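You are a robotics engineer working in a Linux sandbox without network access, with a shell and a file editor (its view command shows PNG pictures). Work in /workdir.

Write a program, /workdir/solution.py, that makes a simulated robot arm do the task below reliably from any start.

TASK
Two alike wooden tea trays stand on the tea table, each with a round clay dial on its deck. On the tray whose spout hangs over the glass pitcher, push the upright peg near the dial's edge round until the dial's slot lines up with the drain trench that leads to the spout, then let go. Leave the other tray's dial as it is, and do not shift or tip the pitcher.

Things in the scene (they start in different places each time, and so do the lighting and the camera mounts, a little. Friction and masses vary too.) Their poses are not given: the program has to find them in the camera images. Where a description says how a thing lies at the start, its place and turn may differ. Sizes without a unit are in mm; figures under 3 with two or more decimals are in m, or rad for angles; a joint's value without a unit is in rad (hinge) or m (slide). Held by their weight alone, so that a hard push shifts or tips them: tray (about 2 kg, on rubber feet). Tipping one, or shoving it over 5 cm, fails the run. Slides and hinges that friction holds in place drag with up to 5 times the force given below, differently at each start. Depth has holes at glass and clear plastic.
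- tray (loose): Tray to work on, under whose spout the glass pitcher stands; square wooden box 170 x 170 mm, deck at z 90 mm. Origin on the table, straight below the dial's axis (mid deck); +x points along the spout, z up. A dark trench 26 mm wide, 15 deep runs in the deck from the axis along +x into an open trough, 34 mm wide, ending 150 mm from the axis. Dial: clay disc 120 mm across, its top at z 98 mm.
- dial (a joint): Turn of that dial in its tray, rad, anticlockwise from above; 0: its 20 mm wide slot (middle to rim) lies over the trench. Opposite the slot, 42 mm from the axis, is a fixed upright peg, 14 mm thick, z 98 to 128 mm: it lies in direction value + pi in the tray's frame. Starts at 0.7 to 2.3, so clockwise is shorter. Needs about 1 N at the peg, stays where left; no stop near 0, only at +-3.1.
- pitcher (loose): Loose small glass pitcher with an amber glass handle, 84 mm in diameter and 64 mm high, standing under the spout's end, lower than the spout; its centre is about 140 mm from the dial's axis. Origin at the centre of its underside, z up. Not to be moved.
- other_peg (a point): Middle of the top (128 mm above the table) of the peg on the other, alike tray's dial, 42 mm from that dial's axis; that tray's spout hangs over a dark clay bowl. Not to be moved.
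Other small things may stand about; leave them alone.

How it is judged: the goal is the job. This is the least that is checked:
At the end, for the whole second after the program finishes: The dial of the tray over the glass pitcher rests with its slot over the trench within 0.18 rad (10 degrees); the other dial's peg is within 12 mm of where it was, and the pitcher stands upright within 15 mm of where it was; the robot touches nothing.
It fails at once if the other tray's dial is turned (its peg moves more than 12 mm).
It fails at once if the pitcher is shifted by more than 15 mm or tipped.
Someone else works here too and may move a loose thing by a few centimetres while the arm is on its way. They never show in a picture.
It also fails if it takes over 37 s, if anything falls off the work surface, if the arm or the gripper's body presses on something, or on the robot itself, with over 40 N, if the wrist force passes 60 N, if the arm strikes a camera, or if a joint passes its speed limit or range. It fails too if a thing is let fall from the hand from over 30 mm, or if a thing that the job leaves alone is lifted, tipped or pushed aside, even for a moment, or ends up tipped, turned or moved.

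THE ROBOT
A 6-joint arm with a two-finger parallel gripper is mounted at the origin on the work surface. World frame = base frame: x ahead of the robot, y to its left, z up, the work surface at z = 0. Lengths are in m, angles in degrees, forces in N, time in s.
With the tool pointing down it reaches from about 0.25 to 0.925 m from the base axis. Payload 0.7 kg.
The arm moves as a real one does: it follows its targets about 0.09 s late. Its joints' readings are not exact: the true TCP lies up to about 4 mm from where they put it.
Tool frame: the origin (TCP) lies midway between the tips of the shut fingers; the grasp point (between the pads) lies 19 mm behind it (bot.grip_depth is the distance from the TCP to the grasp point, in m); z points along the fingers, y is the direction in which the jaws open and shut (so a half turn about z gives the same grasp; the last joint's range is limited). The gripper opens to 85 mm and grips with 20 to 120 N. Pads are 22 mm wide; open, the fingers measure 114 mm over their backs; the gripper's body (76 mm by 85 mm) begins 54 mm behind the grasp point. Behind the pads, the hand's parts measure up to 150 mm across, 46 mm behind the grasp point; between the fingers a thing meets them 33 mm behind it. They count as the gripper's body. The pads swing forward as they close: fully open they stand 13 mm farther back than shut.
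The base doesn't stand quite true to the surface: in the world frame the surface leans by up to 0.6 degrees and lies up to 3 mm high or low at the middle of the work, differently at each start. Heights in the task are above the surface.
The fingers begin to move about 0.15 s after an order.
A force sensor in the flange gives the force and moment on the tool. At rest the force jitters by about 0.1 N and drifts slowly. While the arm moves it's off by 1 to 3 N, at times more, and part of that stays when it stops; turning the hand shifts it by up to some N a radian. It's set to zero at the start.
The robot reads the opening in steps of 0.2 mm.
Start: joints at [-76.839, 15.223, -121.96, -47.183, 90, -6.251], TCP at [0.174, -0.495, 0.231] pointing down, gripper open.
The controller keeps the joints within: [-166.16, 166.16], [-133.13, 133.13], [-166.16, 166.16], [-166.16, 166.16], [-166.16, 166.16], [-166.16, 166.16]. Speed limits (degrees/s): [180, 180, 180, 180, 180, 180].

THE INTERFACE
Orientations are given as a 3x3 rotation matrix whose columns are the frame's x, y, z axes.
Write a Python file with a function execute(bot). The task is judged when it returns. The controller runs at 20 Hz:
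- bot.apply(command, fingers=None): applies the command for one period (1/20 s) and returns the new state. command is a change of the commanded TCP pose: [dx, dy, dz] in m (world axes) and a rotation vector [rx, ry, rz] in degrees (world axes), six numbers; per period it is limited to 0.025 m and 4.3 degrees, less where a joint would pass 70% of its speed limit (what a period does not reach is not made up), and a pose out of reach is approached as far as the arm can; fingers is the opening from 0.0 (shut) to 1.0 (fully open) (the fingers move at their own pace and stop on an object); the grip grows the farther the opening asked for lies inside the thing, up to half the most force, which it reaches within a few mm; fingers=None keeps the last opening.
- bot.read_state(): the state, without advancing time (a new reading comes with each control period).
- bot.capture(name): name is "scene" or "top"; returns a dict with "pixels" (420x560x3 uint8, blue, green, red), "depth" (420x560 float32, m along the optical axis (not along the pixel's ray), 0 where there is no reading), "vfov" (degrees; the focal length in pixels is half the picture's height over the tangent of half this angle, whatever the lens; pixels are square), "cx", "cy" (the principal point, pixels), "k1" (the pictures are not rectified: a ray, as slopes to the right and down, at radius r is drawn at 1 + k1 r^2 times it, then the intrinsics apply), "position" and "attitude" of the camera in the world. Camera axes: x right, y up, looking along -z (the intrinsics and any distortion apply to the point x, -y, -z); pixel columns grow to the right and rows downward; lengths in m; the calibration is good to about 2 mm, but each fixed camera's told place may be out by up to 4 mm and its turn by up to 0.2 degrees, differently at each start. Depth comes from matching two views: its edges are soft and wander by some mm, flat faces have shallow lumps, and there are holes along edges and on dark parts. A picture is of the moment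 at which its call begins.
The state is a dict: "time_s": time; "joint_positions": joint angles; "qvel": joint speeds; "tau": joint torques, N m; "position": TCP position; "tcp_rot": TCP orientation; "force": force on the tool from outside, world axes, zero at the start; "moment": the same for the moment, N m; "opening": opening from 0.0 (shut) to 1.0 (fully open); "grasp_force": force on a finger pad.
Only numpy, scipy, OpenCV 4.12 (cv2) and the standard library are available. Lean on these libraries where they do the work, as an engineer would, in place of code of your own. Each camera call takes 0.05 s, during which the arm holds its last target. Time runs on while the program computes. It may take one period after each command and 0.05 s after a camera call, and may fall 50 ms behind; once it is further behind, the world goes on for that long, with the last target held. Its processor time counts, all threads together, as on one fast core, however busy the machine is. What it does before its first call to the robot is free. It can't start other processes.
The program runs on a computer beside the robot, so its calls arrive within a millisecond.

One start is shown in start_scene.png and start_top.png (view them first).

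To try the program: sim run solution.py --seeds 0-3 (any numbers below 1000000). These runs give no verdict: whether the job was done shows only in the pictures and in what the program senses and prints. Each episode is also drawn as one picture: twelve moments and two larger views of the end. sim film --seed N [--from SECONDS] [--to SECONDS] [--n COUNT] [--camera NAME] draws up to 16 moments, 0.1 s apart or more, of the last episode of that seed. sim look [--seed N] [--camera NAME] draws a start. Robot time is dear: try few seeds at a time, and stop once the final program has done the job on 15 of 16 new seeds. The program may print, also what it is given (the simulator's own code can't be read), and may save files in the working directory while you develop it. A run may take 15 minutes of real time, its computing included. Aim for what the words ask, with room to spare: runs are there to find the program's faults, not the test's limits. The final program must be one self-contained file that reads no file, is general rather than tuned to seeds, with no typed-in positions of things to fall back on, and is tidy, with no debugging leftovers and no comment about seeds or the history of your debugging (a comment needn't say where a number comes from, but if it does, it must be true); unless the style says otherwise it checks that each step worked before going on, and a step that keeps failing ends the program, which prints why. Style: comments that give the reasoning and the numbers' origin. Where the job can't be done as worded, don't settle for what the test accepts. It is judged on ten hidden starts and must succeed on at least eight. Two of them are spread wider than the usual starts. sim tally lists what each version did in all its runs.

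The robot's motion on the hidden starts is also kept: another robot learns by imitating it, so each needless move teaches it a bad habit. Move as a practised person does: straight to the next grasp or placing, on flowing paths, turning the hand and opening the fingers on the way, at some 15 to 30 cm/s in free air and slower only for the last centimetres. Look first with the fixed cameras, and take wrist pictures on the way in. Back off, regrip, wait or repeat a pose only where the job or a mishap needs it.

View /workdir/start_scene.png

View /workdir/start_top.png

```bash
cd /workdir; ls -la; sim --help; sim run --help; sim look --help; nproc; python3 -V
```

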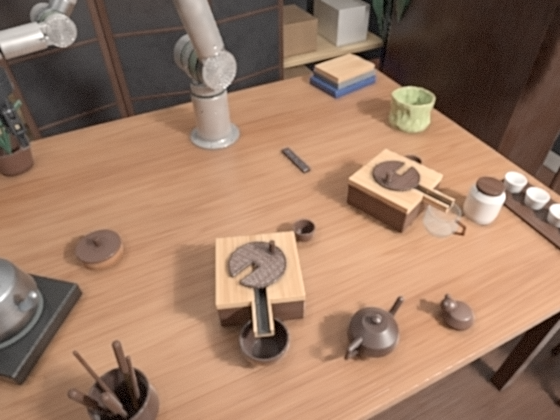

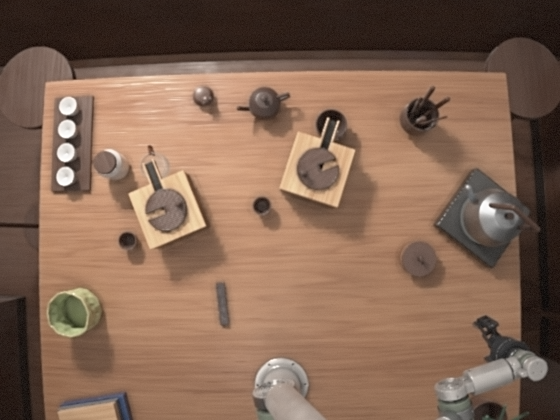

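```text
total 644
drwxr-xr-x  3 agent agent   4096 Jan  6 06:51 .
drwxr-xr-x 23 root  root    4096 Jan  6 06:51 ..
drwxr-xr-x  2 agent agent   4096 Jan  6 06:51 pics
-rw-r--r--  1 agent agent 330476 Jan  1  1970 start_scene.png
-rw-r--r--  1 agent agent 312922 Jan  1  1970 start_top.png
usage: sim [-h] {run,look,film,tally} ...

positional arguments:
  {run,look,film,tally}

options:
  -h, --help            show this help message and exit
usage: sim run [-h] [--seeds SEEDS] [--film] program

positional arguments:
  program

options:
  -h, --help     show this help message and exit
  --seeds SEEDS
  --film
usage: sim look [-h] [--seed SEED] [--camera CAMERA]

options:
  -h, --help       show this help message and exit
  --seed SEED
  --camera CAMERA
4
Python 3.13.15
```

```bash
cd /workdir; mkdir -p data; cat > grab.py <<'E'
import pickle, time, os
def execute(bot):
    d={'state':bot.read_state(),'gd':bot.grip_depth}
    for n in ('top','scene'):
        d[n]=[bot.capture(n) for _ in range(3)]
    i=len(os.listdir('data'))
    pickle.dump(d,open('data/g%02d_%d.pkl'%(i,os.getpid()),'wb'))
    print(i,[a for a in dir(bot) if a[0]!='_'],d['state'])
    for n in ('top','scene'): print({k:v for k,v in d[n][0].items() if k not in('pixels','depth')})
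E
sim run grab.py --seeds 0-5; ls data pics
```

```text
seed 0: ran (1.6 s)
  peaks (forces smoothed over 0.04 s; joint_speed as a share of its limit): {'wrist_N': 0.01, 'joint_speed': 0.0}
  printed:
    2 ['PlanningError', 'apply', 'capture', 'grip_depth', 'read_state'] {'time_s': 0.0, 'joint_positions': array([ -76.83937891,   15.25252045, -121.9866292 ,  -47.16218654,
             90.00025142,   -6.25118072]), 'qvel': array([ 0.09824322, -0.04968948, -0.18755865, -0.04502811, -0.15577139,
            0.01454264]), 'tau': array([-2.26043288e-02, -1.66464032e+01,  9.24636364e+00, -2.53966393e+00,
           -5.23890937e-03,  8.29059749e-03]), 'position': array([ 0.17440827, -0.49484261,  0.2307899 ]), 'tcp_rot': array([[ 3.32355206e-01, -9.43154243e-01, -3.01562654e-04],
           [-9.43153347e-01, -3.32355309e-01,  1.30897851e-03],
           [-1.33479459e-03, -1.50625997e-04, -9.99999098e-01]]), 'force': array([0., 0., 0.]), 'moment': array([-4.96448958e-05, -6.98519544e-04,  4.22541737e-04]), 'grasp_force': 0.0, 'opening': 1.0003747072599531}
    {'vfov': 53.046562469984565, 'cx': 279.95827736126154, 'cy': 200.81091084436812, 'k1': -0.13064666871089486, 'position': array([ 0.45820755, -0.02462467,  1.23833726]), 'attitude': array([[-0.00592764,  0.99622657, -0.08658796],
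           [-0.99997696, -0.00619188, -0.00278344],
           [-0.00330908,  0.08656947,  0.99624032]])}
    {'vfov': 53.429509262169155, 'cx': 280.6096799493999, 'cy': 211.72006277420738, 'k1': -0.045717368912845675, 'position': array([ 1.12152729, -0.30978658,  0.77041125]), 'attitude': array([[ 0.45838026, -0.64247695,  0.61409357],
           [ 0.88872236,  0.32532086, -0.32301533],
           [ 0.00775246,  0.69382254,  0.72010429]])}
seed 1: ran (1.6 s)
  peaks (forces smoothed over 0.04 s; joint_speed as a share of its limit): {'wrist_N': 0.02, 'joint_speed': 0.0}
  printed:
    1 ['PlanningError', 'apply', 'capture', 'grip_depth', 'read_state'] {'time_s': 0.0, 'joint_positions': array([ -76.83962588,   15.25267358, -121.98650202,  -47.16235597,
             90.00008428,   -6.25090379]), 'qvel': array([-0.02383062,  0.03193148, -0.1335569 ,  0.03123464,  0.19106777,
            0.14686326]), 'tau': array([ 1.58184614e-01, -2.16052012e+01,  1.14060704e+01, -2.53264988e+00,
            2.55890685e-02,  1.93066818e-02]), 'position': array([ 0.17440589, -0.49484508,  0.23078989]), 'tcp_rot': array([[ 3.32346583e-01, -9.43157281e-01, -3.03827452e-04],
           [-9.43156388e-01, -3.32346689e-01,  1.30587703e-03],
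           [-1.33262348e-03, -1.47446967e-04, -9.99999101e-01]]), 'force': array([0., 0., 0.]), 'moment': array([0.00809624, 0.00539718, 0.00305075]), 'grasp_force': 0.0, 'opening': 1.0003747072599531}
    {'vfov': 53.046562469984565, 'cx': 279.95827736126154, 'cy': 200.81091084436812, 'k1': -0.13064666871089486, 'position': array([ 0.45338838, -0.00722422,  1.25907385]), 'attitude': array([[-2.01893013e-02,  9.95917798e-01, -8.79780219e-02],
           [-9.99795987e-01, -2.01650553e-02,  1.16443809e-03],
           [-6.14397056e-04,  8.79835823e-02,  9.96121735e-01]])}
    {'vfov': 53.429509262169155, 'cx': 280.6096799493999, 'cy': 211.72006277420738, 'k1': -0.045717368912845675, 'position': array([ 1.12936453, -0.32709218,  0.728307  ]), 'attitude': array([[ 0.49067573, -0.6019365 ,  0.63000776],
           [ 0.8713393 ,  0.33708375, -0.35657028],
           [ 0.00226729,  0.7239109 ,  0.68988975]])}
seed 2: ran (1.6 s)
  peaks (forces smoothed over 0.04 s; joint_speed as a share of its limit): {'wrist_N': 0.02, 'joint_speed': 0.0}
  printed:
    0 ['PlanningError', 'apply', 'capture', 'grip_depth', 'read_state'] {'time_s': 0.0, 'joint_positions': array([ -76.83907136,   15.25259336, -121.98671207,  -47.16215533,
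             90.00024571,   -6.25080787]), 'qvel': array([-0.05164606, -0.08265051,  0.12675624,  0.00780775,  0.09255424,
           -0.11261595]), 'tau': array([-6.14260867e-02, -1.66745465e+01,  9.25252716e+00, -2.54099864e+00,
           -5.21436530e-03, -1.51466946e-02]), 'position': array([ 0.17441072, -0.49484088,  0.23078857]), 'tcp_rot': array([[ 3.32354130e-01, -9.43154622e-01, -3.02409812e-04],
           [-9.43153721e-01, -3.32354234e-01,  1.31213200e-03],
           [-1.33805054e-03, -1.50873550e-04, -9.99999093e-01]]), 'force': array([0., 0., 0.]), 'moment': array([-0.00012429,  0.00117621,  0.00088697]), 'grasp_force': 0.0, 'opening': 1.0003747072599531}
    {'vfov': 53.046562469984565, 'cx': 279.95827736126154, 'cy': 200.81091084436812, 'k1': -0.13064666871089486, 'position': array([4.50418650e-01, 1.24788297e-03, 1.26076681e+00]), 'attitude': array([[ 0.01486221,  0.99558607, -0.09266871],
           [-0.99969632,  0.01661735,  0.01819713],
           [ 0.01965672,  0.09237012,  0.9955307 ]])}
    {'vfov': 53.429509262169155, 'cx': 280.6096799493999, 'cy': 211.72006277420738, 'k1': -0.045717368912845675, 'position': array([ 1.14000665, -0.30619646,  0.75564455]), 'attitude': array([[ 0.44892622, -0.6387687 ,  0.62485182],
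           [ 0.89351456,  0.32860235, -0.3060265 ],
           [-0.00984763,  0.69569752,  0.71826735]])}
seed 3: ran (1.6 s)
  peaks (forces smoothed over 0.04 s; joint_speed as a share of its limit): {'wrist_N': 0.04, 'joint_speed': 0.0}
  printed:
    3 ['PlanningError', 'apply', 'capture', 'grip_depth', 'read_state'] {'time_s': 0.0, 'joint_positions': array([ -76.83896753,   15.25264864, -121.98658182,  -47.16228308,
             90.00063987,   -6.25095981]), 'qvel': array([-0.08384612,  0.0881725 , -0.00570885,  0.15033099, -0.01976574,
           -0.09995042]), 'tau': array([-1.76241676e-01, -2.16650718e+01,  1.13898787e+01, -2.51233786e+00,
           -1.45330862e-03, -3.12744672e-03]), 'position': array([ 0.17441341, -0.49484171,  0.23078935]), 'tcp_rot': array([[ 3.32358342e-01, -9.43153140e-01, -2.94907851e-04],
           [-9.43152243e-01, -3.32358436e-01,  1.31025267e-03],
           [-1.33378403e-03, -1.57330402e-04, -9.99999098e-01]]), 'force': array([0., 0., 0.]), 'moment': array([-0.00637372,  0.0009983 ,  0.00485885]), 'grasp_force': 0.0, 'opening': 1.0003747072599531}
    {'vfov': 53.046562469984565, 'cx': 279.95827736126154, 'cy': 200.81091084436812, 'k1': -0.13064666871089486, 'position': array([ 0.45338276, -0.01055561,  1.25951082]), 'attitude': array([[ 0.02342855,  0.99717158, -0.07141384],
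           [-0.99964836,  0.02247947, -0.01406485],
           [-0.01241972,  0.07171824,  0.9973476 ]])}
    {'vfov': 53.429509262169155, 'cx': 280.6096799493999, 'cy': 211.72006277420738, 'k1': -0.045717368912845675, 'position': array([ 1.13237528, -0.31902655,  0.76095215]), 'attitude': array([[ 0.45875727, -0.64222298,  0.6140777 ],
           [ 0.88855846,  0.3297278 , -0.31897248],
           [ 0.00237297,  0.69197487,  0.72191768]])}
seed 4: ran (1.6 s)
  peaks (forces smoothed over 0.04 s; joint_speed as a share of its limit): {'wrist_N': 0.02, 'joint_speed': 0.0}
  printed:
    5 ['PlanningError', 'apply', 'capture', 'grip_depth', 'read_state'] {'time_s': 0.0, 'joint_positions': array([ -76.8395367 ,   15.25272756, -121.98658573,  -47.1622233 ,
             90.00012889,   -6.25096891]), 'qvel': array([-0.01015232,  0.05218938, -0.05702473, -0.03379028, -0.07612981,
            0.04435364]), 'tau': array([ 1.21806610e-01, -2.16814864e+01,  9.19328667e+00, -2.52631479e+00,
           -1.58180247e-02, -1.15497809e-02]), 'position': array([ 0.17440655, -0.49484359,  0.23078843]), 'tcp_rot': array([[ 3.32349121e-01, -9.43156386e-01, -3.04145595e-04],
           [-9.43155487e-01, -3.32349227e-01,  1.31064881e-03],
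           [-1.33722935e-03, -1.48736395e-04, -9.99999095e-01]]), 'force': array([0., 0., 0.]), 'moment': array([ 0.00113065, -0.00211469,  0.0098957 ]), 'grasp_force': 0.0, 'opening': 1.0003747072599531}
    {'vfov': 53.046562469984565, 'cx': 279.95827736126154, 'cy': 200.81091084436812, 'k1': -0.13064666871089486, 'position': array([ 0.45103991, -0.01849543,  1.26623306]), 'attitude': array([[ 0.01326311,  0.99550817, -0.09374206],
           [-0.99983044,  0.01200592, -0.01396246],
           [-0.01277428,  0.09391135,  0.99549861]])}
    {'vfov': 53.429509262169155, 'cx': 280.6096799493999, 'cy': 211.72006277420738, 'k1': -0.045717368912845675, 'position': array([ 1.14214497, -0.28981612,  0.7563231 ]), 'attitude': array([[ 0.45319273, -0.61488676,  0.64539184],
           [ 0.89133417,  0.32218106, -0.31894005],
           [-0.01182102,  0.71980111,  0.69407969]])}
seed 5: ran (1.6 s)
  peaks (forces smoothed over 0.04 s; joint_speed as a share of its limit): {'wrist_N': 0.02, 'joint_speed': 0.0}
  printed:
    4 ['PlanningError', 'apply', 'capture', 'grip_depth', 'read_state'] {'time_s': 0.0, 'joint_positions': array([ -76.83920312,   15.25241631, -121.98663195,  -47.16233398,
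             90.00033697,   -6.25107883]), 'qvel': array([ 0.04707501,  0.1795217 , -0.07239277, -0.13988728,  0.0613304 ,
           -0.01145337]), 'tau': array([-4.74711437e-02, -1.66890858e+01,  1.14370033e+01, -2.52497960e+00,
           -2.83488421e-02,  9.63634020e-03]), 'position': array([ 0.17441023, -0.49484256,  0.23079126]), 'tcp_rot': array([[ 3.32356424e-01, -9.43153815e-01, -2.99123987e-04],
           [-9.43152924e-01, -3.32356524e-01,  1.30508882e-03],
           [-1.33031531e-03, -1.51634990e-04, -9.99999104e-01]]), 'force': array([0., 0., 0.]), 'moment': array([-0.00952353, -0.00334953, -0.00081249]), 'grasp_force': 0.0, 'opening': 1.0003747072599531}
    {'vfov': 53.046562469984565, 'cx': 279.95827736126154, 'cy': 200.81091084436812, 'k1': -0.13064666871089486, 'position': array([ 0.45210739, -0.00615353,  1.24892837]), 'attitude': array([[-0.01484152,  0.99658361, -0.08124558],
           [-0.99985061, -0.01407195,  0.01003651],
           [ 0.00885893,  0.0813824 ,  0.99664358]])}
    {'vfov': 53.429509262169155, 'cx': 280.6096799493999, 'cy': 211.72006277420738, 'k1': -0.045717368912845675, 'position': array([ 1.12690612, -0.32544415,  0.75253349]), 'attitude': array([[ 0.46534947, -0.635995  ,  0.61559746],
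           [ 0.88484838,  0.31681443, -0.34157277],
           [ 0.02220841,  0.70366112,  0.71018857]])}
6 run
data:
g00_890.pkl
g01_888.pkl
g02_891.pkl
g03_892.pkl
g04_2012.pkl
g05_2009.pkl

pics:
```

```bash
cd /workdir; cd data; mv g02* s0.pkl; mv g01* s1.pkl; mv g00* s2.pkl; mv g03* s3.pkl; mv g05* s4.pkl; mv g04* s5.pkl; cd ..
cat > v.py <<'E'
import pickle,numpy as np,cv2
def cloud(c):
    H,W=c['depth'].shape;f=H/2/np.tan(np.radians(c['vfov'])/2)
    u,v=np.meshgrid(np.arange(W),np.arange(H));x=(u-c['cx'])/f;y=(v-c['cy'])/f
    a,b=x,y
    for _ in range(10):
        s=1+c['k1']*(a*a+b*b);a=x/s;b=y/s
    d=c['depth']
    return np.stack([a*d,-b*d,-d],-1)@c['attitude'].T+c['position']
if __name__=='__main__':
  rows=[]
  for s in range(6):
    d=pickle.load(open(f'data/s{s}.pkl','rb'))
    r=[]
    for n in('top','scene'):
        c=d[n][0];z=cloud(c)[...,2]
        h=cv2.applyColorMap(np.clip((z+.01)/.15*255,0,255).astype('u1'),cv2.COLORMAP_TURBO);h[c['depth']==0]=0
        r+=[c['pixels'],h]
        m=(c['depth']>0)&(d[n][1]['depth']>0)
        print(s,n,np.median(abs(c['depth']-d[n][1]['depth'])[m]),np.std(c['pixels']*1.-d[n][1]['pixels']))
    rows.append(np.hstack(r))
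  cv2.imwrite('a.png',np.vstack(rows[:3]));cv2.imwrite('b.png',np.vstack(rows[3:]))
E
python3 v.py
```

View /workdir/a.png

View /workdir/b.png

```text
0 top 0.0031416416 2.38884893423011
0 scene 0.00261724 3.4577783516863154
1 top 0.0032690763 2.7388230423445568
1 scene 0.0027046204 2.8192765187938367
2 top 0.003319621 2.5723799242732426
2 scene 0.0026226938 3.190529372533142
3 top 0.0032987595 2.3976808046693336
3 scene 0.002681017 3.003770542435809
4 top 0.0033608377 2.4704618778170984
4 scene 0.002734512 3.3022604483379276
5 top 0.003227353 2.480158212484154
5 scene 0.0027211905 3.201112807019269
```

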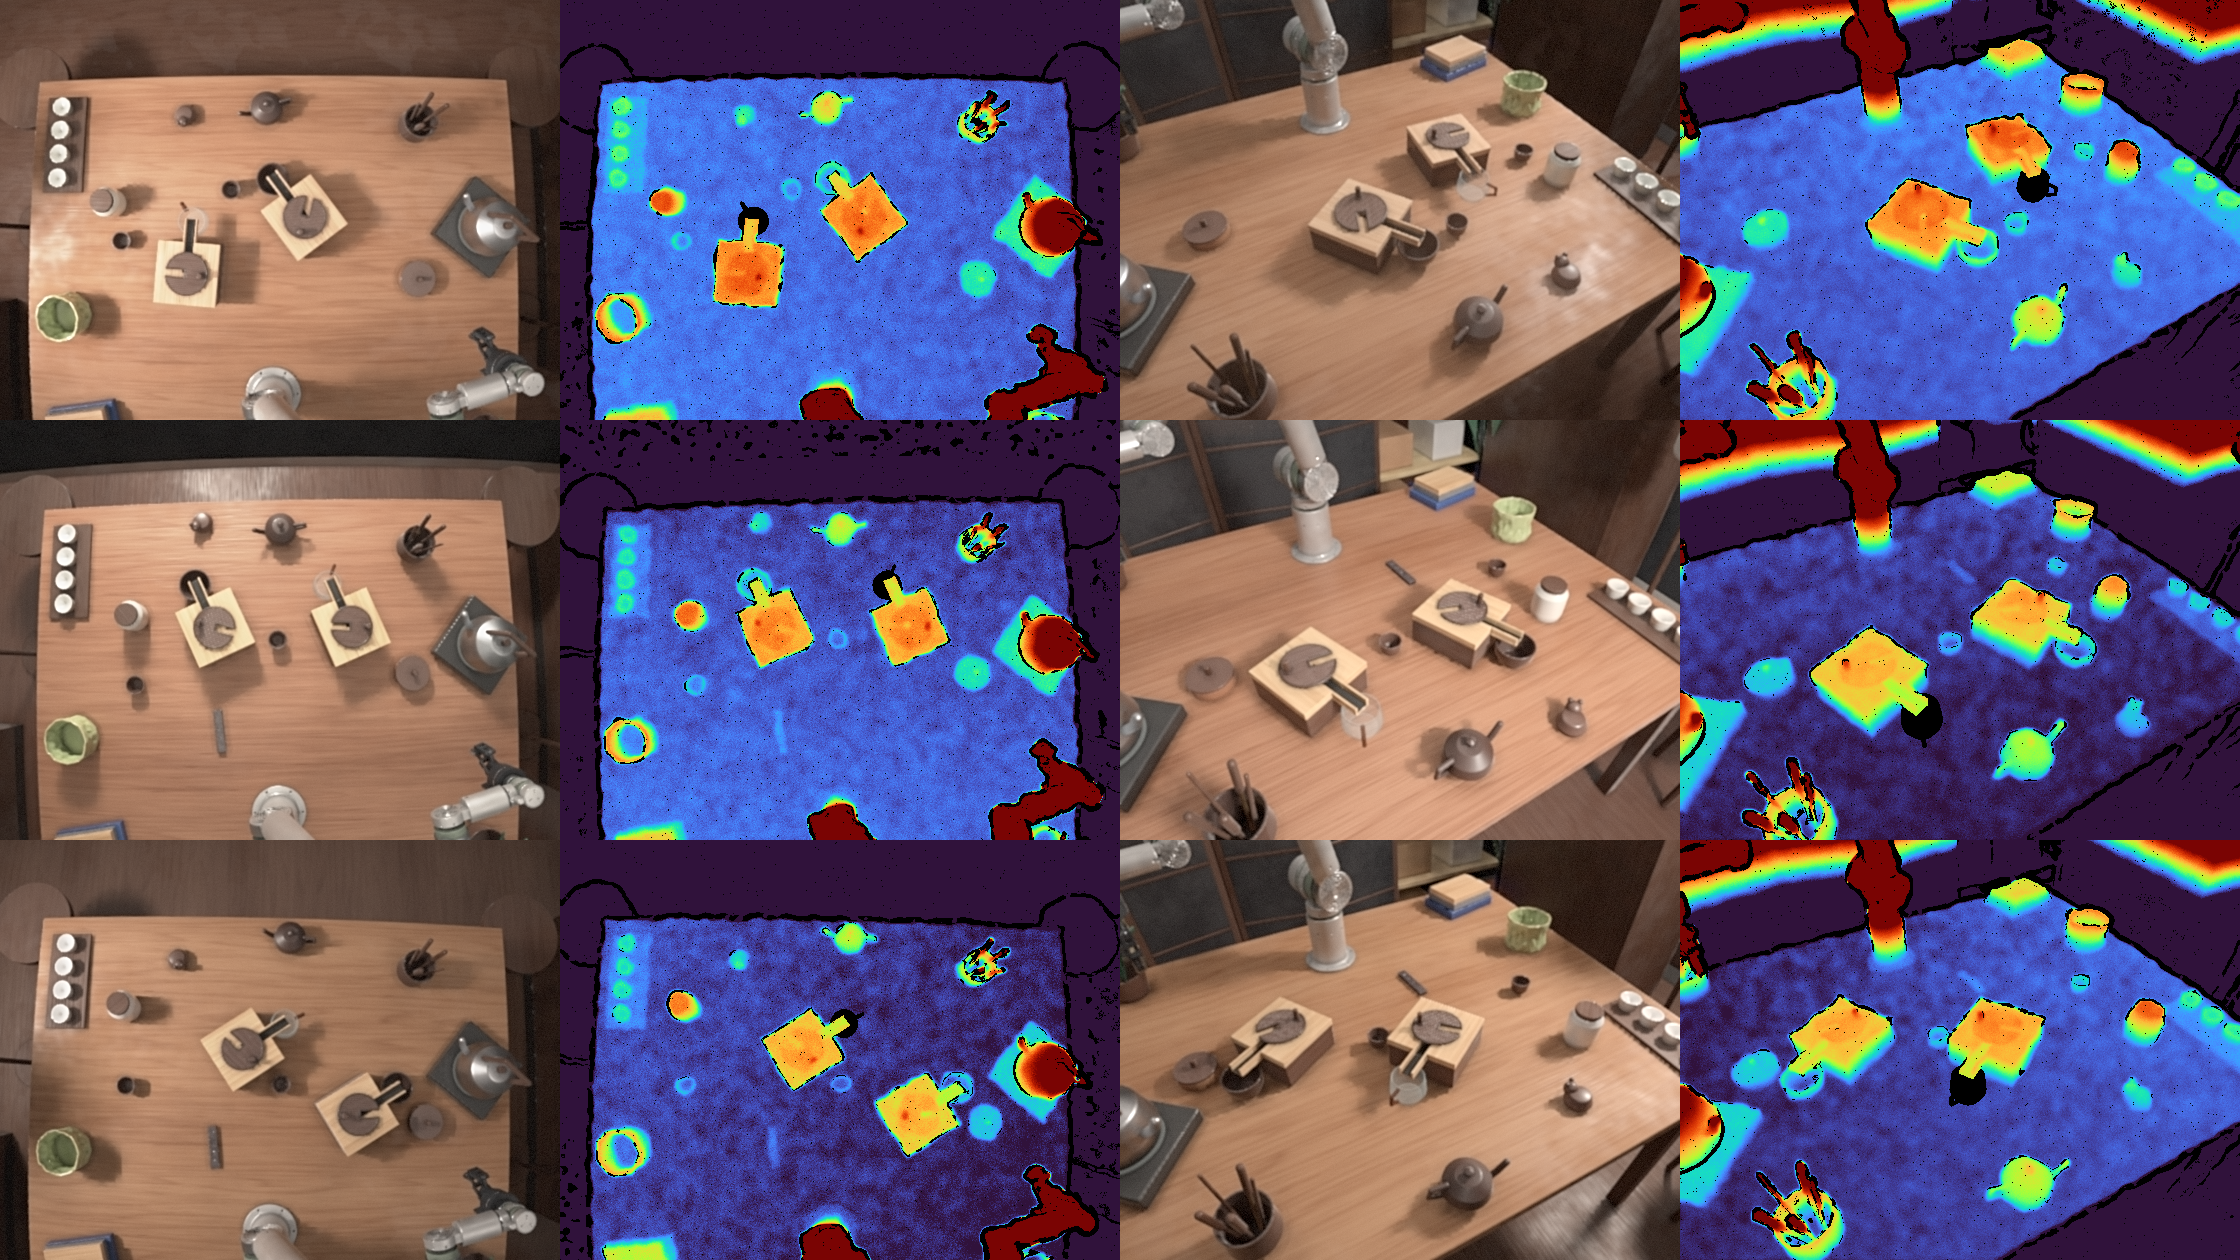

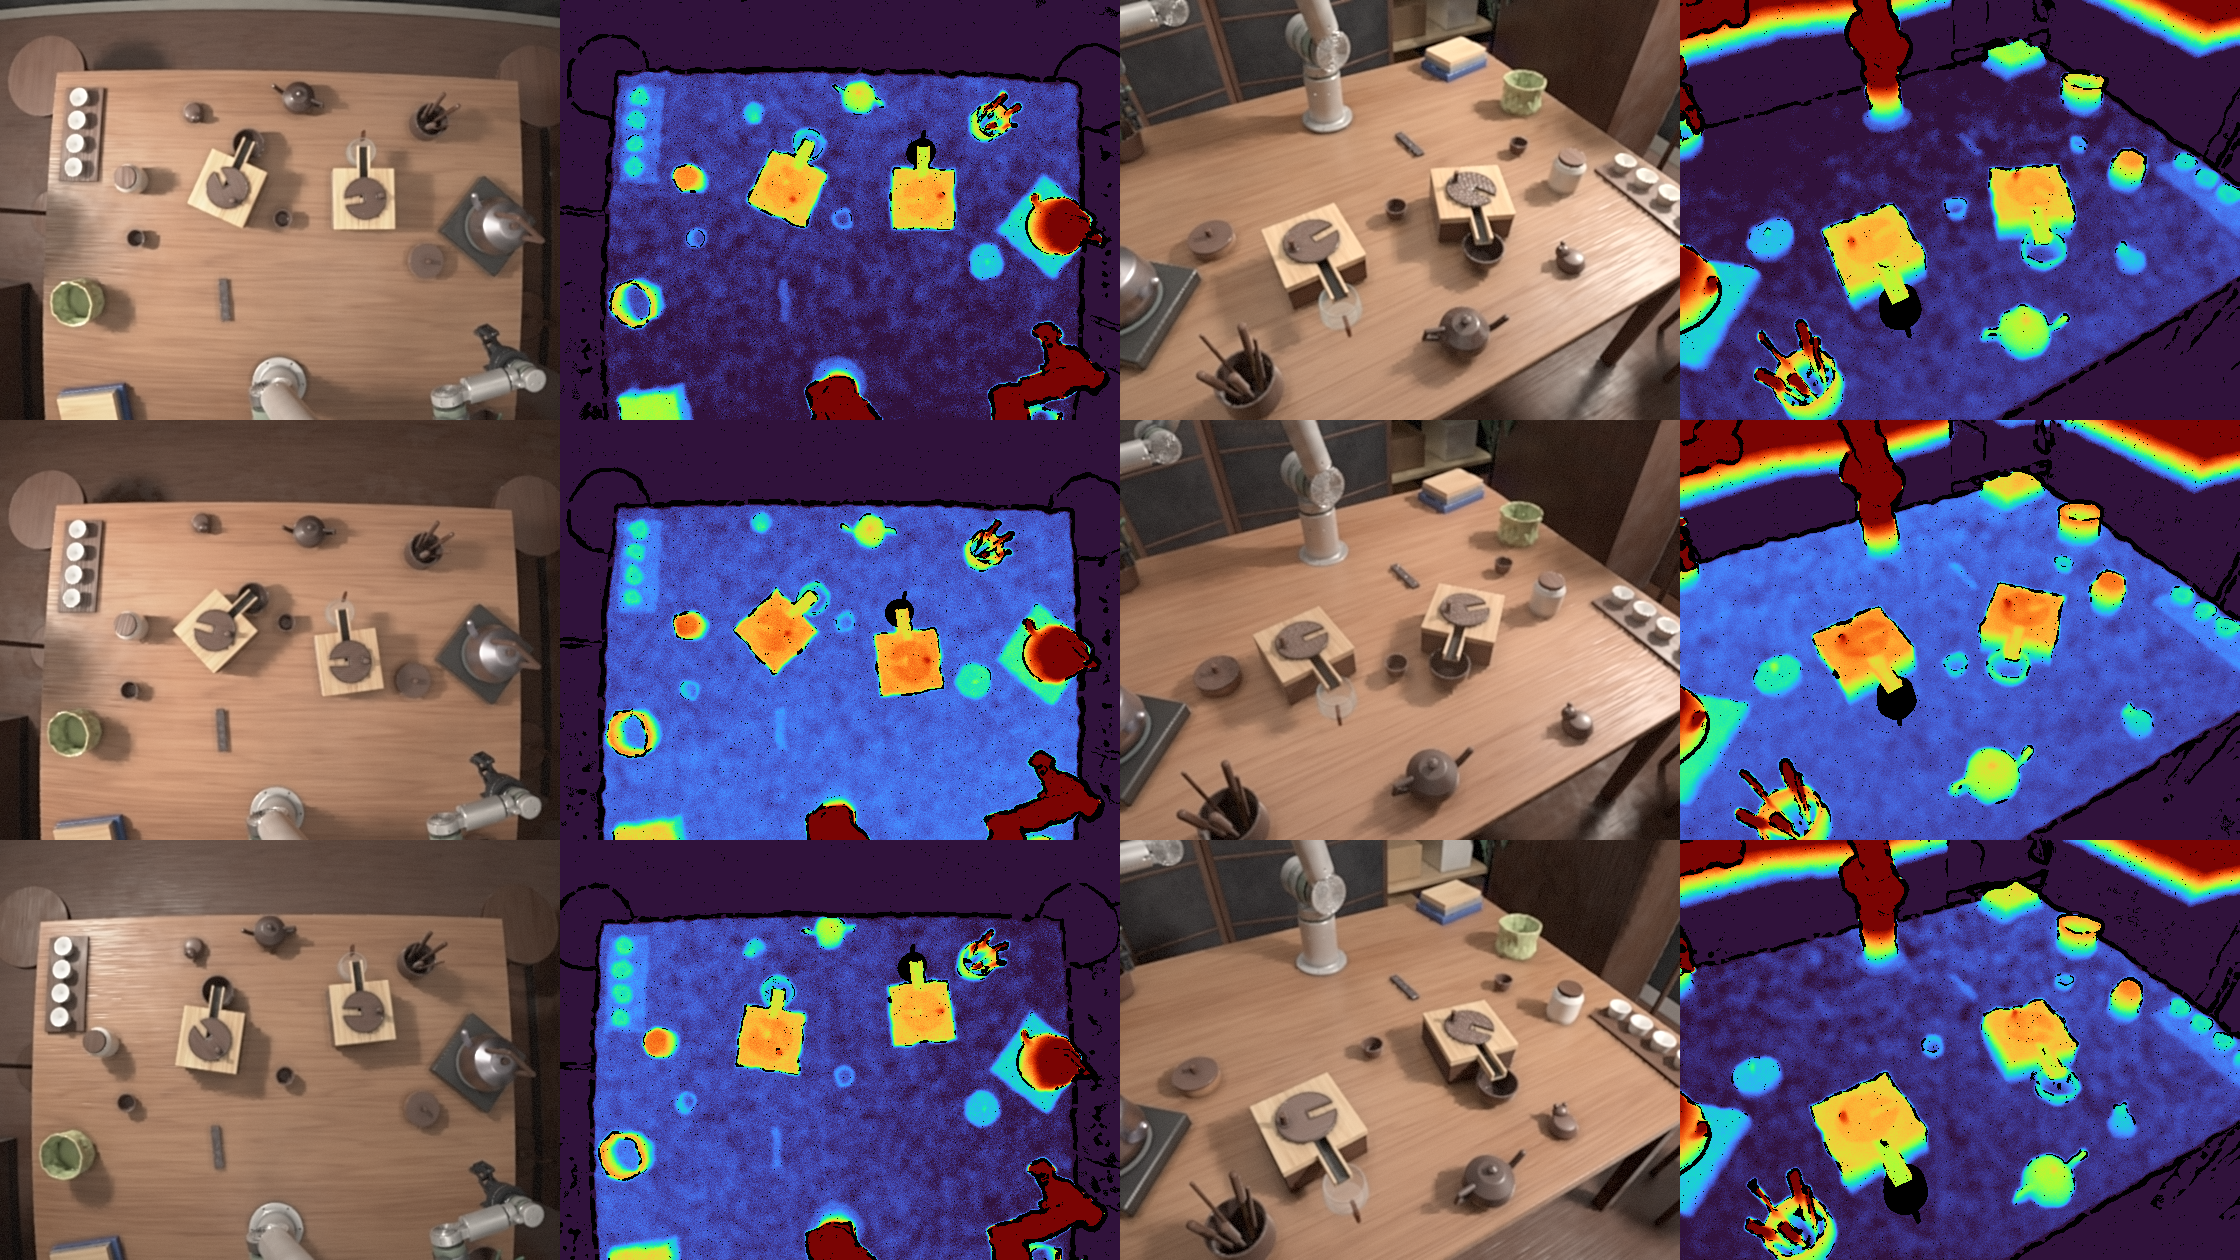

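```bash
cd /workdir; cat > v2.py <<'E'
from v import *
def proj(c,P):
    q=(P-c['position'])@c['attitude'];x=q[...,0]/-q[...,2];y=q[...,1]/q[...,2]
    s=1+c['k1']*(x*x+y*y);f=210/np.tan(np.radians(c['vfov'])/2)
    return (x*s*f+c['cx']).astype('f4'),(y*s*f+c['cy']).astype('f4')
rows=[]
for s in range(6):
    d=pickle.load(open(f'data/s{s}.pkl','rb'));c=d['top'][0];P=cloud(c)
    for n in ('top','scene'):
        Q=cloud(d[n][0])[d[n][0]['depth']>0];Q=Q[(abs(Q[:,2])<.025)&(Q[:,0]>.2)&(Q[:,0]<.8)&(abs(Q[:,1])<.5)]
        print(s,n,np.round(np.linalg.lstsq(np.c_[Q[:,:2]-[.5,0],np.ones(len(Q))],Q[:,2])[0]*1000,1))
    m=((P[...,2]>.07)&(P[...,2]<.13)&(c['depth']>0)).astype('u1')
    m=cv2.morphologyEx(m,cv2.MORPH_CLOSE,np.ones((3,3)));D=cv2.distanceTransform(m,cv2.DIST_L2,5)
    r=[]
    for k in range(2):
        i=np.unravel_index(D.argmax(),D.shape);cv2.circle(D,(int(i[1]),int(i[0])),50,0,-1);p=P[i];print(p)
        g=np.arange(-150,150)*.001;X,Y=np.meshgrid(g,g)
        W=np.stack([p[0]-Y,p[1]-X,X*0+.094],-1)
        for n in('top','scene'): r.append(cv2.remap(d[n][0]['pixels'],*proj(d[n][0],W),cv2.INTER_CUBIC))
    rows.append(np.hstack(r))
cv2.imwrite('a.png',np.vstack(rows))
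E
python3 v2.py
```

View /workdir/a.png

```text
0 top [-0.3  6.8  9.4]
0 scene [-5.4  8.6  9.5]
[0.36614407 0.22639    0.10938763]
[ 0.51265971 -0.08618821  0.10170534]
1 top [-9.   3.2  4.6]
1 scene [-7.6  2.4 -2.8]
[0.5395779  0.1747624  0.09850111]
[ 0.54091893 -0.20126102  0.09075294]
2 top [ 2.4  5.5 -1.8]
2 scene [-2.7  9.   2.1]
[ 0.36145856 -0.2368616   0.09385317]
[0.53729594 0.07955846 0.09400346]
3 top [10.9  0.8 -2.8]
3 scene [10.7  1.  -4.4]
[0.57233284 0.15495844 0.0925587 ]
[ 0.55312535 -0.22348038  0.08822307]
4 top [-6.3 -1.6  6.7]
4 scene [-8.1 -0.6  6.5]
[ 0.44871383 -0.1912388   0.10417547]
[0.52982899 0.1753041  0.10450019]
5 top [ 1.2  8.2 -0.4]
5 scene [-2.4  6.8 -2.2]
[0.556267   0.17171162 0.09912835]
[ 0.62842952 -0.244884    0.08153165]
```

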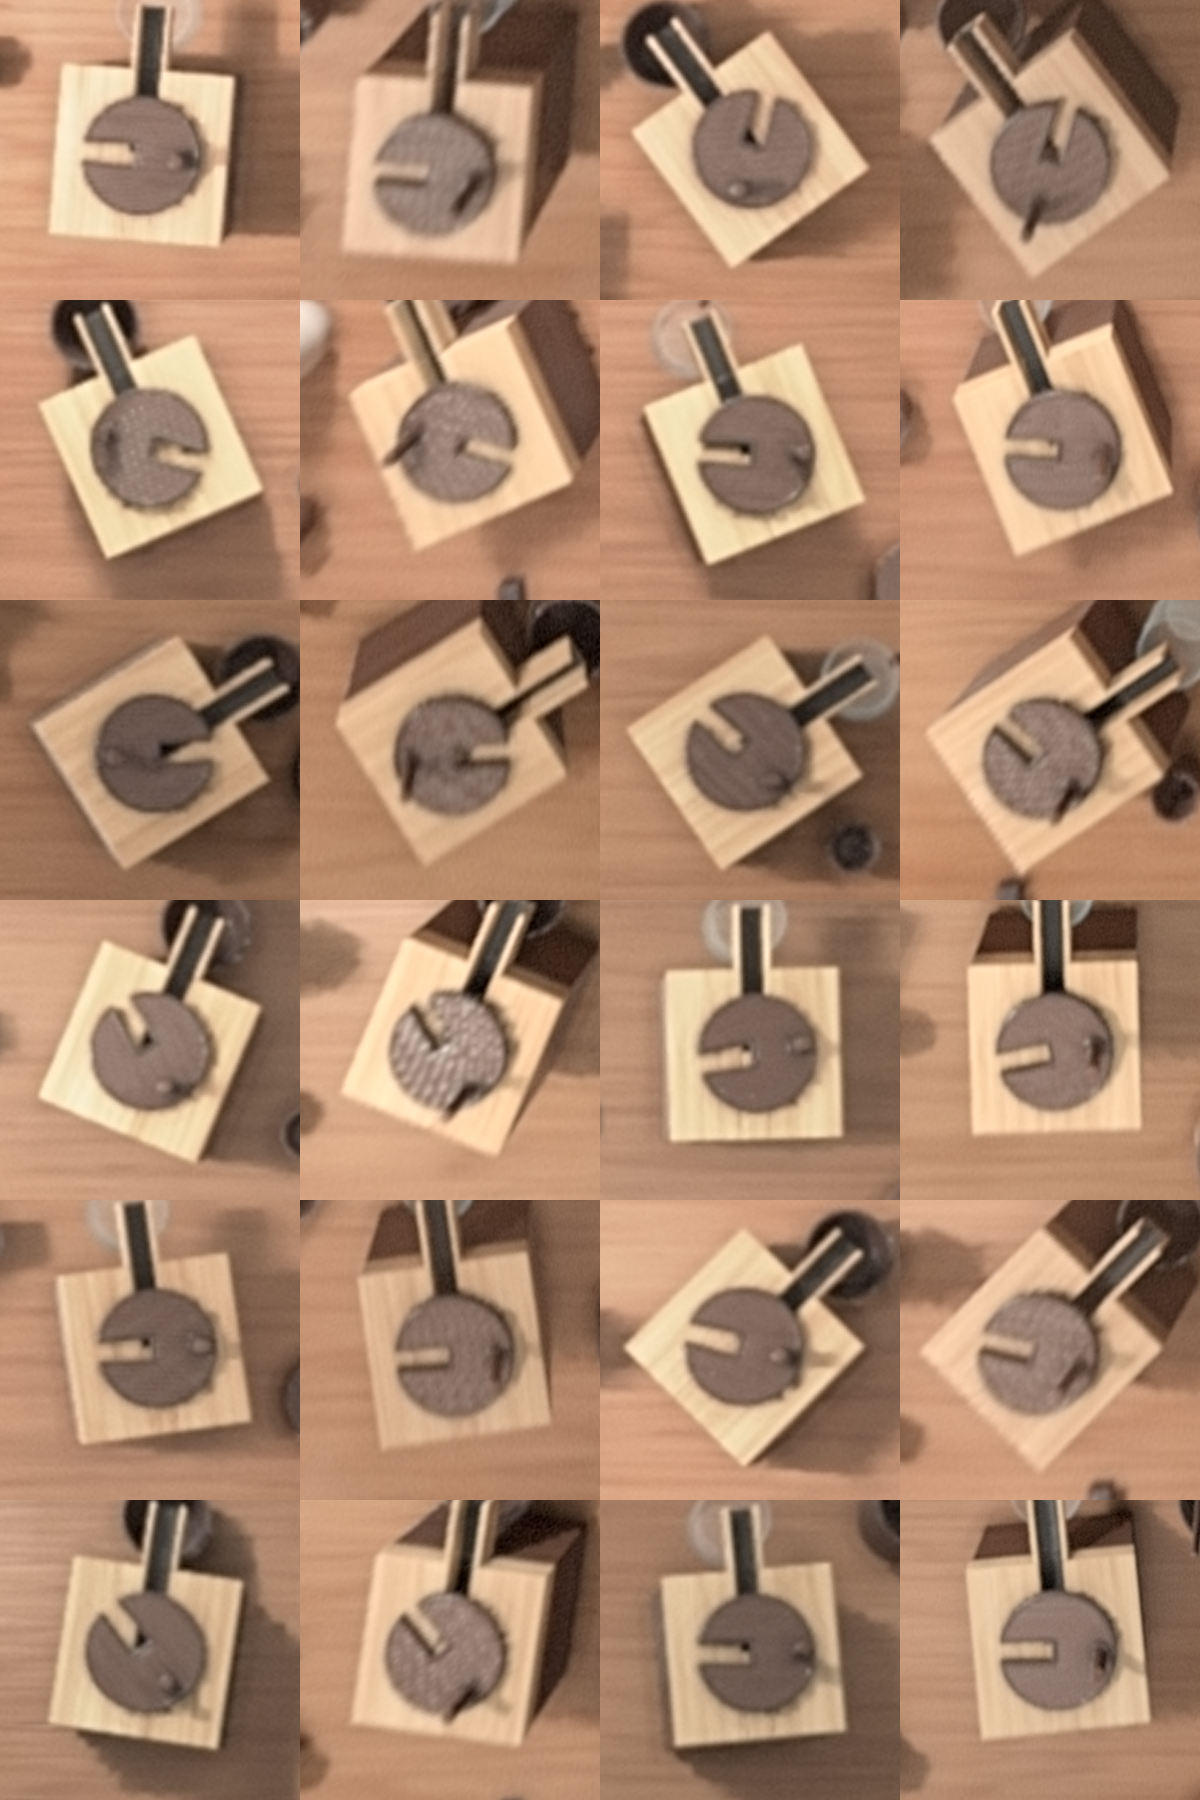

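```bash
cd /workdir; cat > per.py <<'E'
from dataclasses import dataclass, replace

import cv2
import numpy as np
from scipy.optimize import least_squares
from scipy.special import expit

# Sizes from the task description (m).
DECK_Z = 0.090
DECK_HALF = 0.085
DIAL_RADIUS = 0.060
DIAL_THICK = 0.008
SLOT_HALF = 0.010
TRENCH_HALF = 0.013
TRENCH_DEEP = 0.015
TROUGH_HALF = 0.017
SPOUT_END = 0.150
PEG_ORBIT = 0.042
PEG_THICK = 0.014
PEG_HIGH = 0.030
VESSEL_AT = 0.140
VESSEL_RADIUS = 0.042

CELL = 0.003
EDGE_BLUR = 0.0012


def wrap(angle):
    return (angle + np.pi) % (2 * np.pi) - np.pi


def unit(angle):
    return np.array([np.cos(angle), np.sin(angle)])


def local(points, centre, angle):
    """x and y of world points in a frame at `centre` that is turned by `angle`."""
    dx, dy = points[..., 0] - centre[0], points[..., 1] - centre[1]
    c, s = np.cos(angle), np.sin(angle)
    return c * dx + s * dy, c * dy - s * dx


@dataclass
class Tray:
    centre: np.ndarray  # the dial's axis, world x and y
    deck: float         # height of the deck
    spout: float        # world direction of the spout
    dial: float         # the dial's turn; 0 is the goal
    misfit: float = 0.0


class Plan:
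    """A camera picture redrawn as a plan view of the level plane at height z."""

    def __init__(self, shot, centre, half, z):
        steps = np.arange(-half, half, CELL)
        self.xy = np.stack(np.meshgrid(centre[0] + steps, centre[1] + steps), -1)
        eye = shot["position"]
        ray = np.dstack([self.xy, np.full(self.xy.shape[:2], z)]) - eye
        cam = ray @ shot["attitude"]
        axial = -cam[..., 2]
        right, down = cam[..., 0] / axial, -cam[..., 1] / axial
        focal = shot["depth"].shape[0] / 2 / np.tan(np.radians(shot["vfov"]) / 2)
        scale = focal * (1 + shot["k1"] * (right ** 2 + down ** 2))
        u = (shot["cx"] + scale * right).astype(np.float32)
        v = (shot["cy"] + scale * down).astype(np.float32)
        self.colour = cv2.remap(shot["pixels"], u, v, cv2.INTER_LINEAR).astype(np.float32)
        self.grey = cv2.cvtColor(self.colour, cv2.COLOR_BGR2GRAY)
        depth = cv2.remap(shot["depth"], u, v, cv2.INTER_NEAREST)
        self.hole = depth == 0
        # Height over the plane of whatever each cell's ray really hit.
        self.rise = np.where(self.hole, np.nan, eye[2] + ray[..., 2] * depth / axial - z)
        # A ray crosses the level h above the plane at xy + h * slant.
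        self.slant = ray[..., :2] / ray[..., 2:]
        # Cells hidden by the hand or a peg, grown because depth edges are soft.
        tall = cv2.morphologyEx((self.rise > 0.022).astype(np.uint8), cv2.MORPH_OPEN, np.ones((2, 2)))
        self.clear = cv2.dilate(tall, np.ones((5, 5))) == 0


def dial_candidates(plan, count):
    """Centres of the best dark discs that are ringed by light wood at deck height."""
    steps = np.arange(-27, 28) * CELL
    radius = np.hypot(*np.meshgrid(steps, steps))
    disc = (radius < DIAL_RADIUS - CELL).astype(np.float32)
    ring = ((radius > DIAL_RADIUS + CELL) & (radius < DECK_HALF - CELL)).astype(np.float32)
    clear = plan.clear.astype(np.float32)

    def mean(values, kernel):
        total = cv2.filter2D(values * clear, -1, kernel, borderType=cv2.BORDER_CONSTANT)
        weight = cv2.filter2D(clear, -1, kernel, borderType=cv2.BORDER_CONSTANT)
        return total / np.maximum(weight, 0.3 * kernel.sum())

    inner, outer = mean(plan.grey, disc), mean(plan.grey, ring)
    level = mean((np.abs(plan.rise) < 0.025).astype(np.float32), disc + ring)
    score = (outer - inner) / (outer + inner + 1) * np.clip(2 * level - 1, 0, 1)
    found = []
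    for _ in range(count):
        row, col = np.unravel_index(score.argmax(), score.shape)
        found.append((plan.xy[row, col], score[row, col]))
        cv2.circle(score, (int(col), int(row)), int(1.5 * DECK_HALF / CELL), 0, -1)
    return found


def deck_height(shot, centre):
    plan = Plan(shot, centre, DECK_HALF, DECK_Z)
    radius = np.linalg.norm(plan.xy - centre, axis=-1)
    rise = plan.rise - DIAL_THICK * (radius < DIAL_RADIUS)
    return DECK_Z + np.nanmedian(rise[radius < DECK_HALF - 0.01])


def spout_direction(plan, centre):
    """The turn at which the outline of box and trough best covers what stands high."""
    high = np.where(plan.hole, 0, np.where(plan.rise > -0.035, 1, -1))
    use = np.linalg.norm(plan.xy - centre, axis=-1) > DECK_HALF
    points, high = plan.xy[use][::2], high[use][::2]

    def cover(angle):
        x, y = local(points, centre, angle)
        box = np.maximum(np.abs(x), np.abs(y)) < DECK_HALF
        trough = (x > 0) & (x < SPOUT_END) & (np.abs(y) < TROUGH_HALF)
        return high[box | trough].sum()

    return max(np.radians(np.arange(-180, 180, 4)), key=cover)


class TrayModel:
    def __init__(self, plan, tray):
        x, y = local(plan.xy, tray.centre, tray.spout)
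        on_deck = np.maximum(np.abs(x), np.abs(y)) < DECK_HALF - 0.005
        in_trough = (x > 0) & (x < SPOUT_END - 0.025) & (np.abs(y) < TROUGH_HALF - 0.002)
        radius = np.hypot(x, y)
        use = plan.clear & (radius > 0.018) & ((on_deck & (radius < DECK_HALF)) | in_trough)
        self.xy, self.slant = plan.xy[use], plan.slant[use]
        self.seen = plan.grey[use].astype(float)
        self.use = use

    def shares(self, pose):
        centre, spout, slot = pose[:2], pose[2], pose[2] + pose[3]

        def dial(h):
            x, y = local(self.xy + h * self.slant, centre, slot)
            inside = np.minimum(DIAL_RADIUS - np.hypot(x, y), np.maximum(np.abs(y) - SLOT_HALF, -x))
            return expit(inside / EDGE_BLUR)

        def trench(h):
            x, y = local(self.xy + h * self.slant, centre, spout)
            return expit(np.minimum(TRENCH_HALF - np.abs(y), x) / EDGE_BLUR)

        top = dial(DIAL_THICK)
        body = np.maximum(top, dial(0))
        mouth = trench(0)
        floor = np.minimum(mouth, trench(-TRENCH_DEEP))
        below = 1 - body
        return np.column_stack([top, body - top, below * (1 - mouth), below * (mouth - floor), below * floor])

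    def residual(self, pose):
        shares = self.shares(pose)
        light, dark = np.percentile(self.seen, [85, 30])
        prior = np.array([dark, 0.7 * dark, light, 0.6 * light, 0.5 * dark])
        shades = np.linalg.solve(shares.T @ shares + 3 * np.eye(5), shares.T @ self.seen + 3 * prior)
        return (shares @ shades - self.seen) / max(light - dark, 1)


def fit_tray(plan, tray, dial_trials):
    model = TrayModel(plan, tray)
    start = min(([*tray.centre, tray.spout, dial] for dial in dial_trials),
                key=lambda pose: np.abs(model.residual(np.array(pose))).sum())
    fit = least_squares(model.residual, start, loss="soft_l1", f_scale=0.15,
                        x_scale=[0.001, 0.001, 0.02, 0.02], ftol=1e-3, max_nfev=10)
    return Tray(fit.x[:2], tray.deck, fit.x[2], wrap(fit.x[3]), np.abs(fit.fun).mean())


def glassiness(plan, tray):
    x, y = local(plan.xy, tray.centre, tray.spout)
    ...
E
cat > t1.py <<'E'
from per import *
import pickle,time
rows=[]
for s in range(6):
    d=pickle.load(open(f'data/s{s}.pkl','rb'));r=[]
    t=time.process_time()
    c=dial_candidates(Plan(d['top'][0],(.5,0),.6,DECK_Z+DIAL_THICK),3);print(s,[round(float(k[1]),2) for k in c],time.process_time()-t)
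    for ce,_ in c[:2]:
        z=deck_height(d['top'][0],ce);sp=spout_direction(Plan(d['top'][0],ce,.16,z),ce)
        tr=Tray(ce,z,sp,0)
        for n in('top','scene'):
          for k in range(2):
            sh=d[n][k];t=time.process_time()
            z=deck_height(sh,ce);p=Plan(sh,ce,.15,z)
            c2=dial_candidates(Plan(sh,ce,.15,z+.006),1)[0][0]
            tr=fit_tray(p,replace(tr,centre=c2,deck=z),np.arange(-3.1,3.1,.2) if n=='top' else [tr.dial])
            print('  ',n,np.round(tr.centre*1000,1),round(z*1000,1),np.round([tr.spout,tr.dial,tr.misfit,time.process_time()-t],3))
          m=TrayModel(p,tr);im=np.zeros(p.grey.shape);im[m.use]=m.residual(np.r_[tr.centre,tr.spout,tr.dial])
          r+=[p.grey,128+im*150]
    rows.append(np.hstack(r))
cv2.imwrite('a.png',cv2.resize(np.clip(np.vstack(rows),0,255).astype('u1'),None,fx=2,fy=2))
E
OMP_NUM_THREADS=1 python3 t1.py
```

View /workdir/a.png

```text
0 [0.25, 0.24, 0.0] 0.4570129410000001
   top [513.  -88.4] 97.4 [ 0.659 -0.905  0.124  0.082]
   top [513.  -88.3] 97.3 [ 0.647 -0.895  0.123  0.09 ]
   scene [507.4 -89.9] 96.6 [ 0.672 -0.94   0.133  0.075]
   scene [507.8 -90.1] 97.0 [ 0.67  -0.94   0.134  0.073]
   top [361.4 231.3] 100.2 [-0.038  1.535  0.099  0.106]
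   top [361.4 231.4] 100.2 [-0.041  1.538  0.095  0.092]
   scene [355.8 230.6] 101.3 [-0.045  1.526  0.179  0.101]
   scene [355.8 230.8] 101.1 [-0.046  1.535  0.182  0.101]
1 [0.27, 0.24, 0.0] 0.34573769
   top [ 533.6 -207.5] 93.5 [0.38  0.08  0.108 0.083]
   top [ 534.2 -207.7] 93.1 [0.38  1.102 0.107 0.082]
   scene [ 537.  -213.7] 84.5 [0.404 1.105 0.104 0.056]
   scene [ 537.6 -213.8] 85.2 [0.405 1.107 0.103 0.065]
   top [539.4 174.1] 93.4 [ 0.416 -2.25   0.13   0.082]
   top [539.6 174.4] 93.2 [ 0.414 -2.247  0.13   0.083]
   scene [544.7 169.4] 86.9 [ 0.433 -2.27   0.113  0.077]
   scene [544.2 169.9] 86.3 [ 0.432 -2.271  0.111  0.082]
2 [0.27, 0.27, 0.03] 0.264466482
   top [ 356.9 -243.6] 84.9 [-0.984 -0.498  0.097  0.075]
   top [ 357.1 -243.4] 84.9 [-0.995 -0.489  0.097  0.086]
   scene [ 354.4 -239.9] 87.4 [-0.879 -0.622  0.146  0.096]
   scene [ 354.5 -239.8] 87.3 [-0.901 -0.604  0.154  0.078]
   top [534.9  83.2] 88.0 [-0.954  1.789  0.115  0.091]
   top [535.   83.2] 87.8 [-0.954  1.784  0.114  0.087]
   scene [530.   83.6] 91.5 [-0.963  1.813  0.16   0.078]
   scene [530.   83.6] 91.4 [-0.964  1.814  0.16   0.068]
3 [0.26, 0.24, 0.05] 0.2650997230000005
   top [ 550.  -232.7] 86.4 [0.06  1.68  0.082 0.108]
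   top [ 550.  -232.5] 87.2 [0.049 1.691 0.086 0.109]
   scene [ 548.  -228.9] 84.2 [0.068 1.702 0.121 0.081]
   scene [ 547.8 -228.7] 84.0 [0.066 1.706 0.125 0.08 ]
   top [571.1 153.6] 86.7 [-0.346  0.863  0.138  0.102]
   top [571.2 153.9] 86.4 [-0.352  0.874  0.131  0.087]
   scene [568.6 156.9] 85.8 [-0.346  0.892  0.21   0.084]
   scene [568.5 157.2] 85.5 [-0.347  0.895  0.208  0.092]
4 [0.25, 0.25, 0.0] 0.20519575199999984
   top [532.9 178.8] 93.9 [-0.746  2.063  0.106  0.078]
   top [532.9 178.8] 94.3 [-0.746  2.063  0.105  0.065]
   scene [532.5 180.4] 95.5 [-0.762  2.103  0.182  0.078]
   scene [532.  180.8] 94.9 [-0.762  2.107  0.185  0.083]
   top [ 449.9 -198.8] 95.8 [0.179 1.457 0.1   0.106]
   top [ 450.  -198.5] 96.5 [0.168 1.464 0.103 0.108]
   scene [ 451.6 -197.9] 96.5 [0.175 1.475 0.137 0.065]
   scene [ 452.5 -198.2] 97.4 [0.176 1.466 0.141 0.069]
5 [0.26, 0.26, 0.07] 0.2620712049999998
   top [ 624.4 -253.5] 85.9 [0.115 1.432 0.099 0.09 ]
   top [ 624.4 -253.3] 86.3 [0.112 1.439 0.102 0.095]
   scene [ 624.4 -253.7] 84.4 [0.137 1.449 0.131 0.068]
   scene [ 624.2 -253.5] 84.1 [0.135 1.452 0.133 0.062]
   top [552.6 174.9] 89.3 [-0.107  0.781  0.107  0.076]
   top [552.6 174.9] 89.8 [-0.11   0.784  0.108  0.086]
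   scene [551. 176.] 88.4 [-0.11   0.797  0.148  0.06 ]
   scene [550.5 176.4] 87.9 [-0.11   0.792  0.146  0.072]
```

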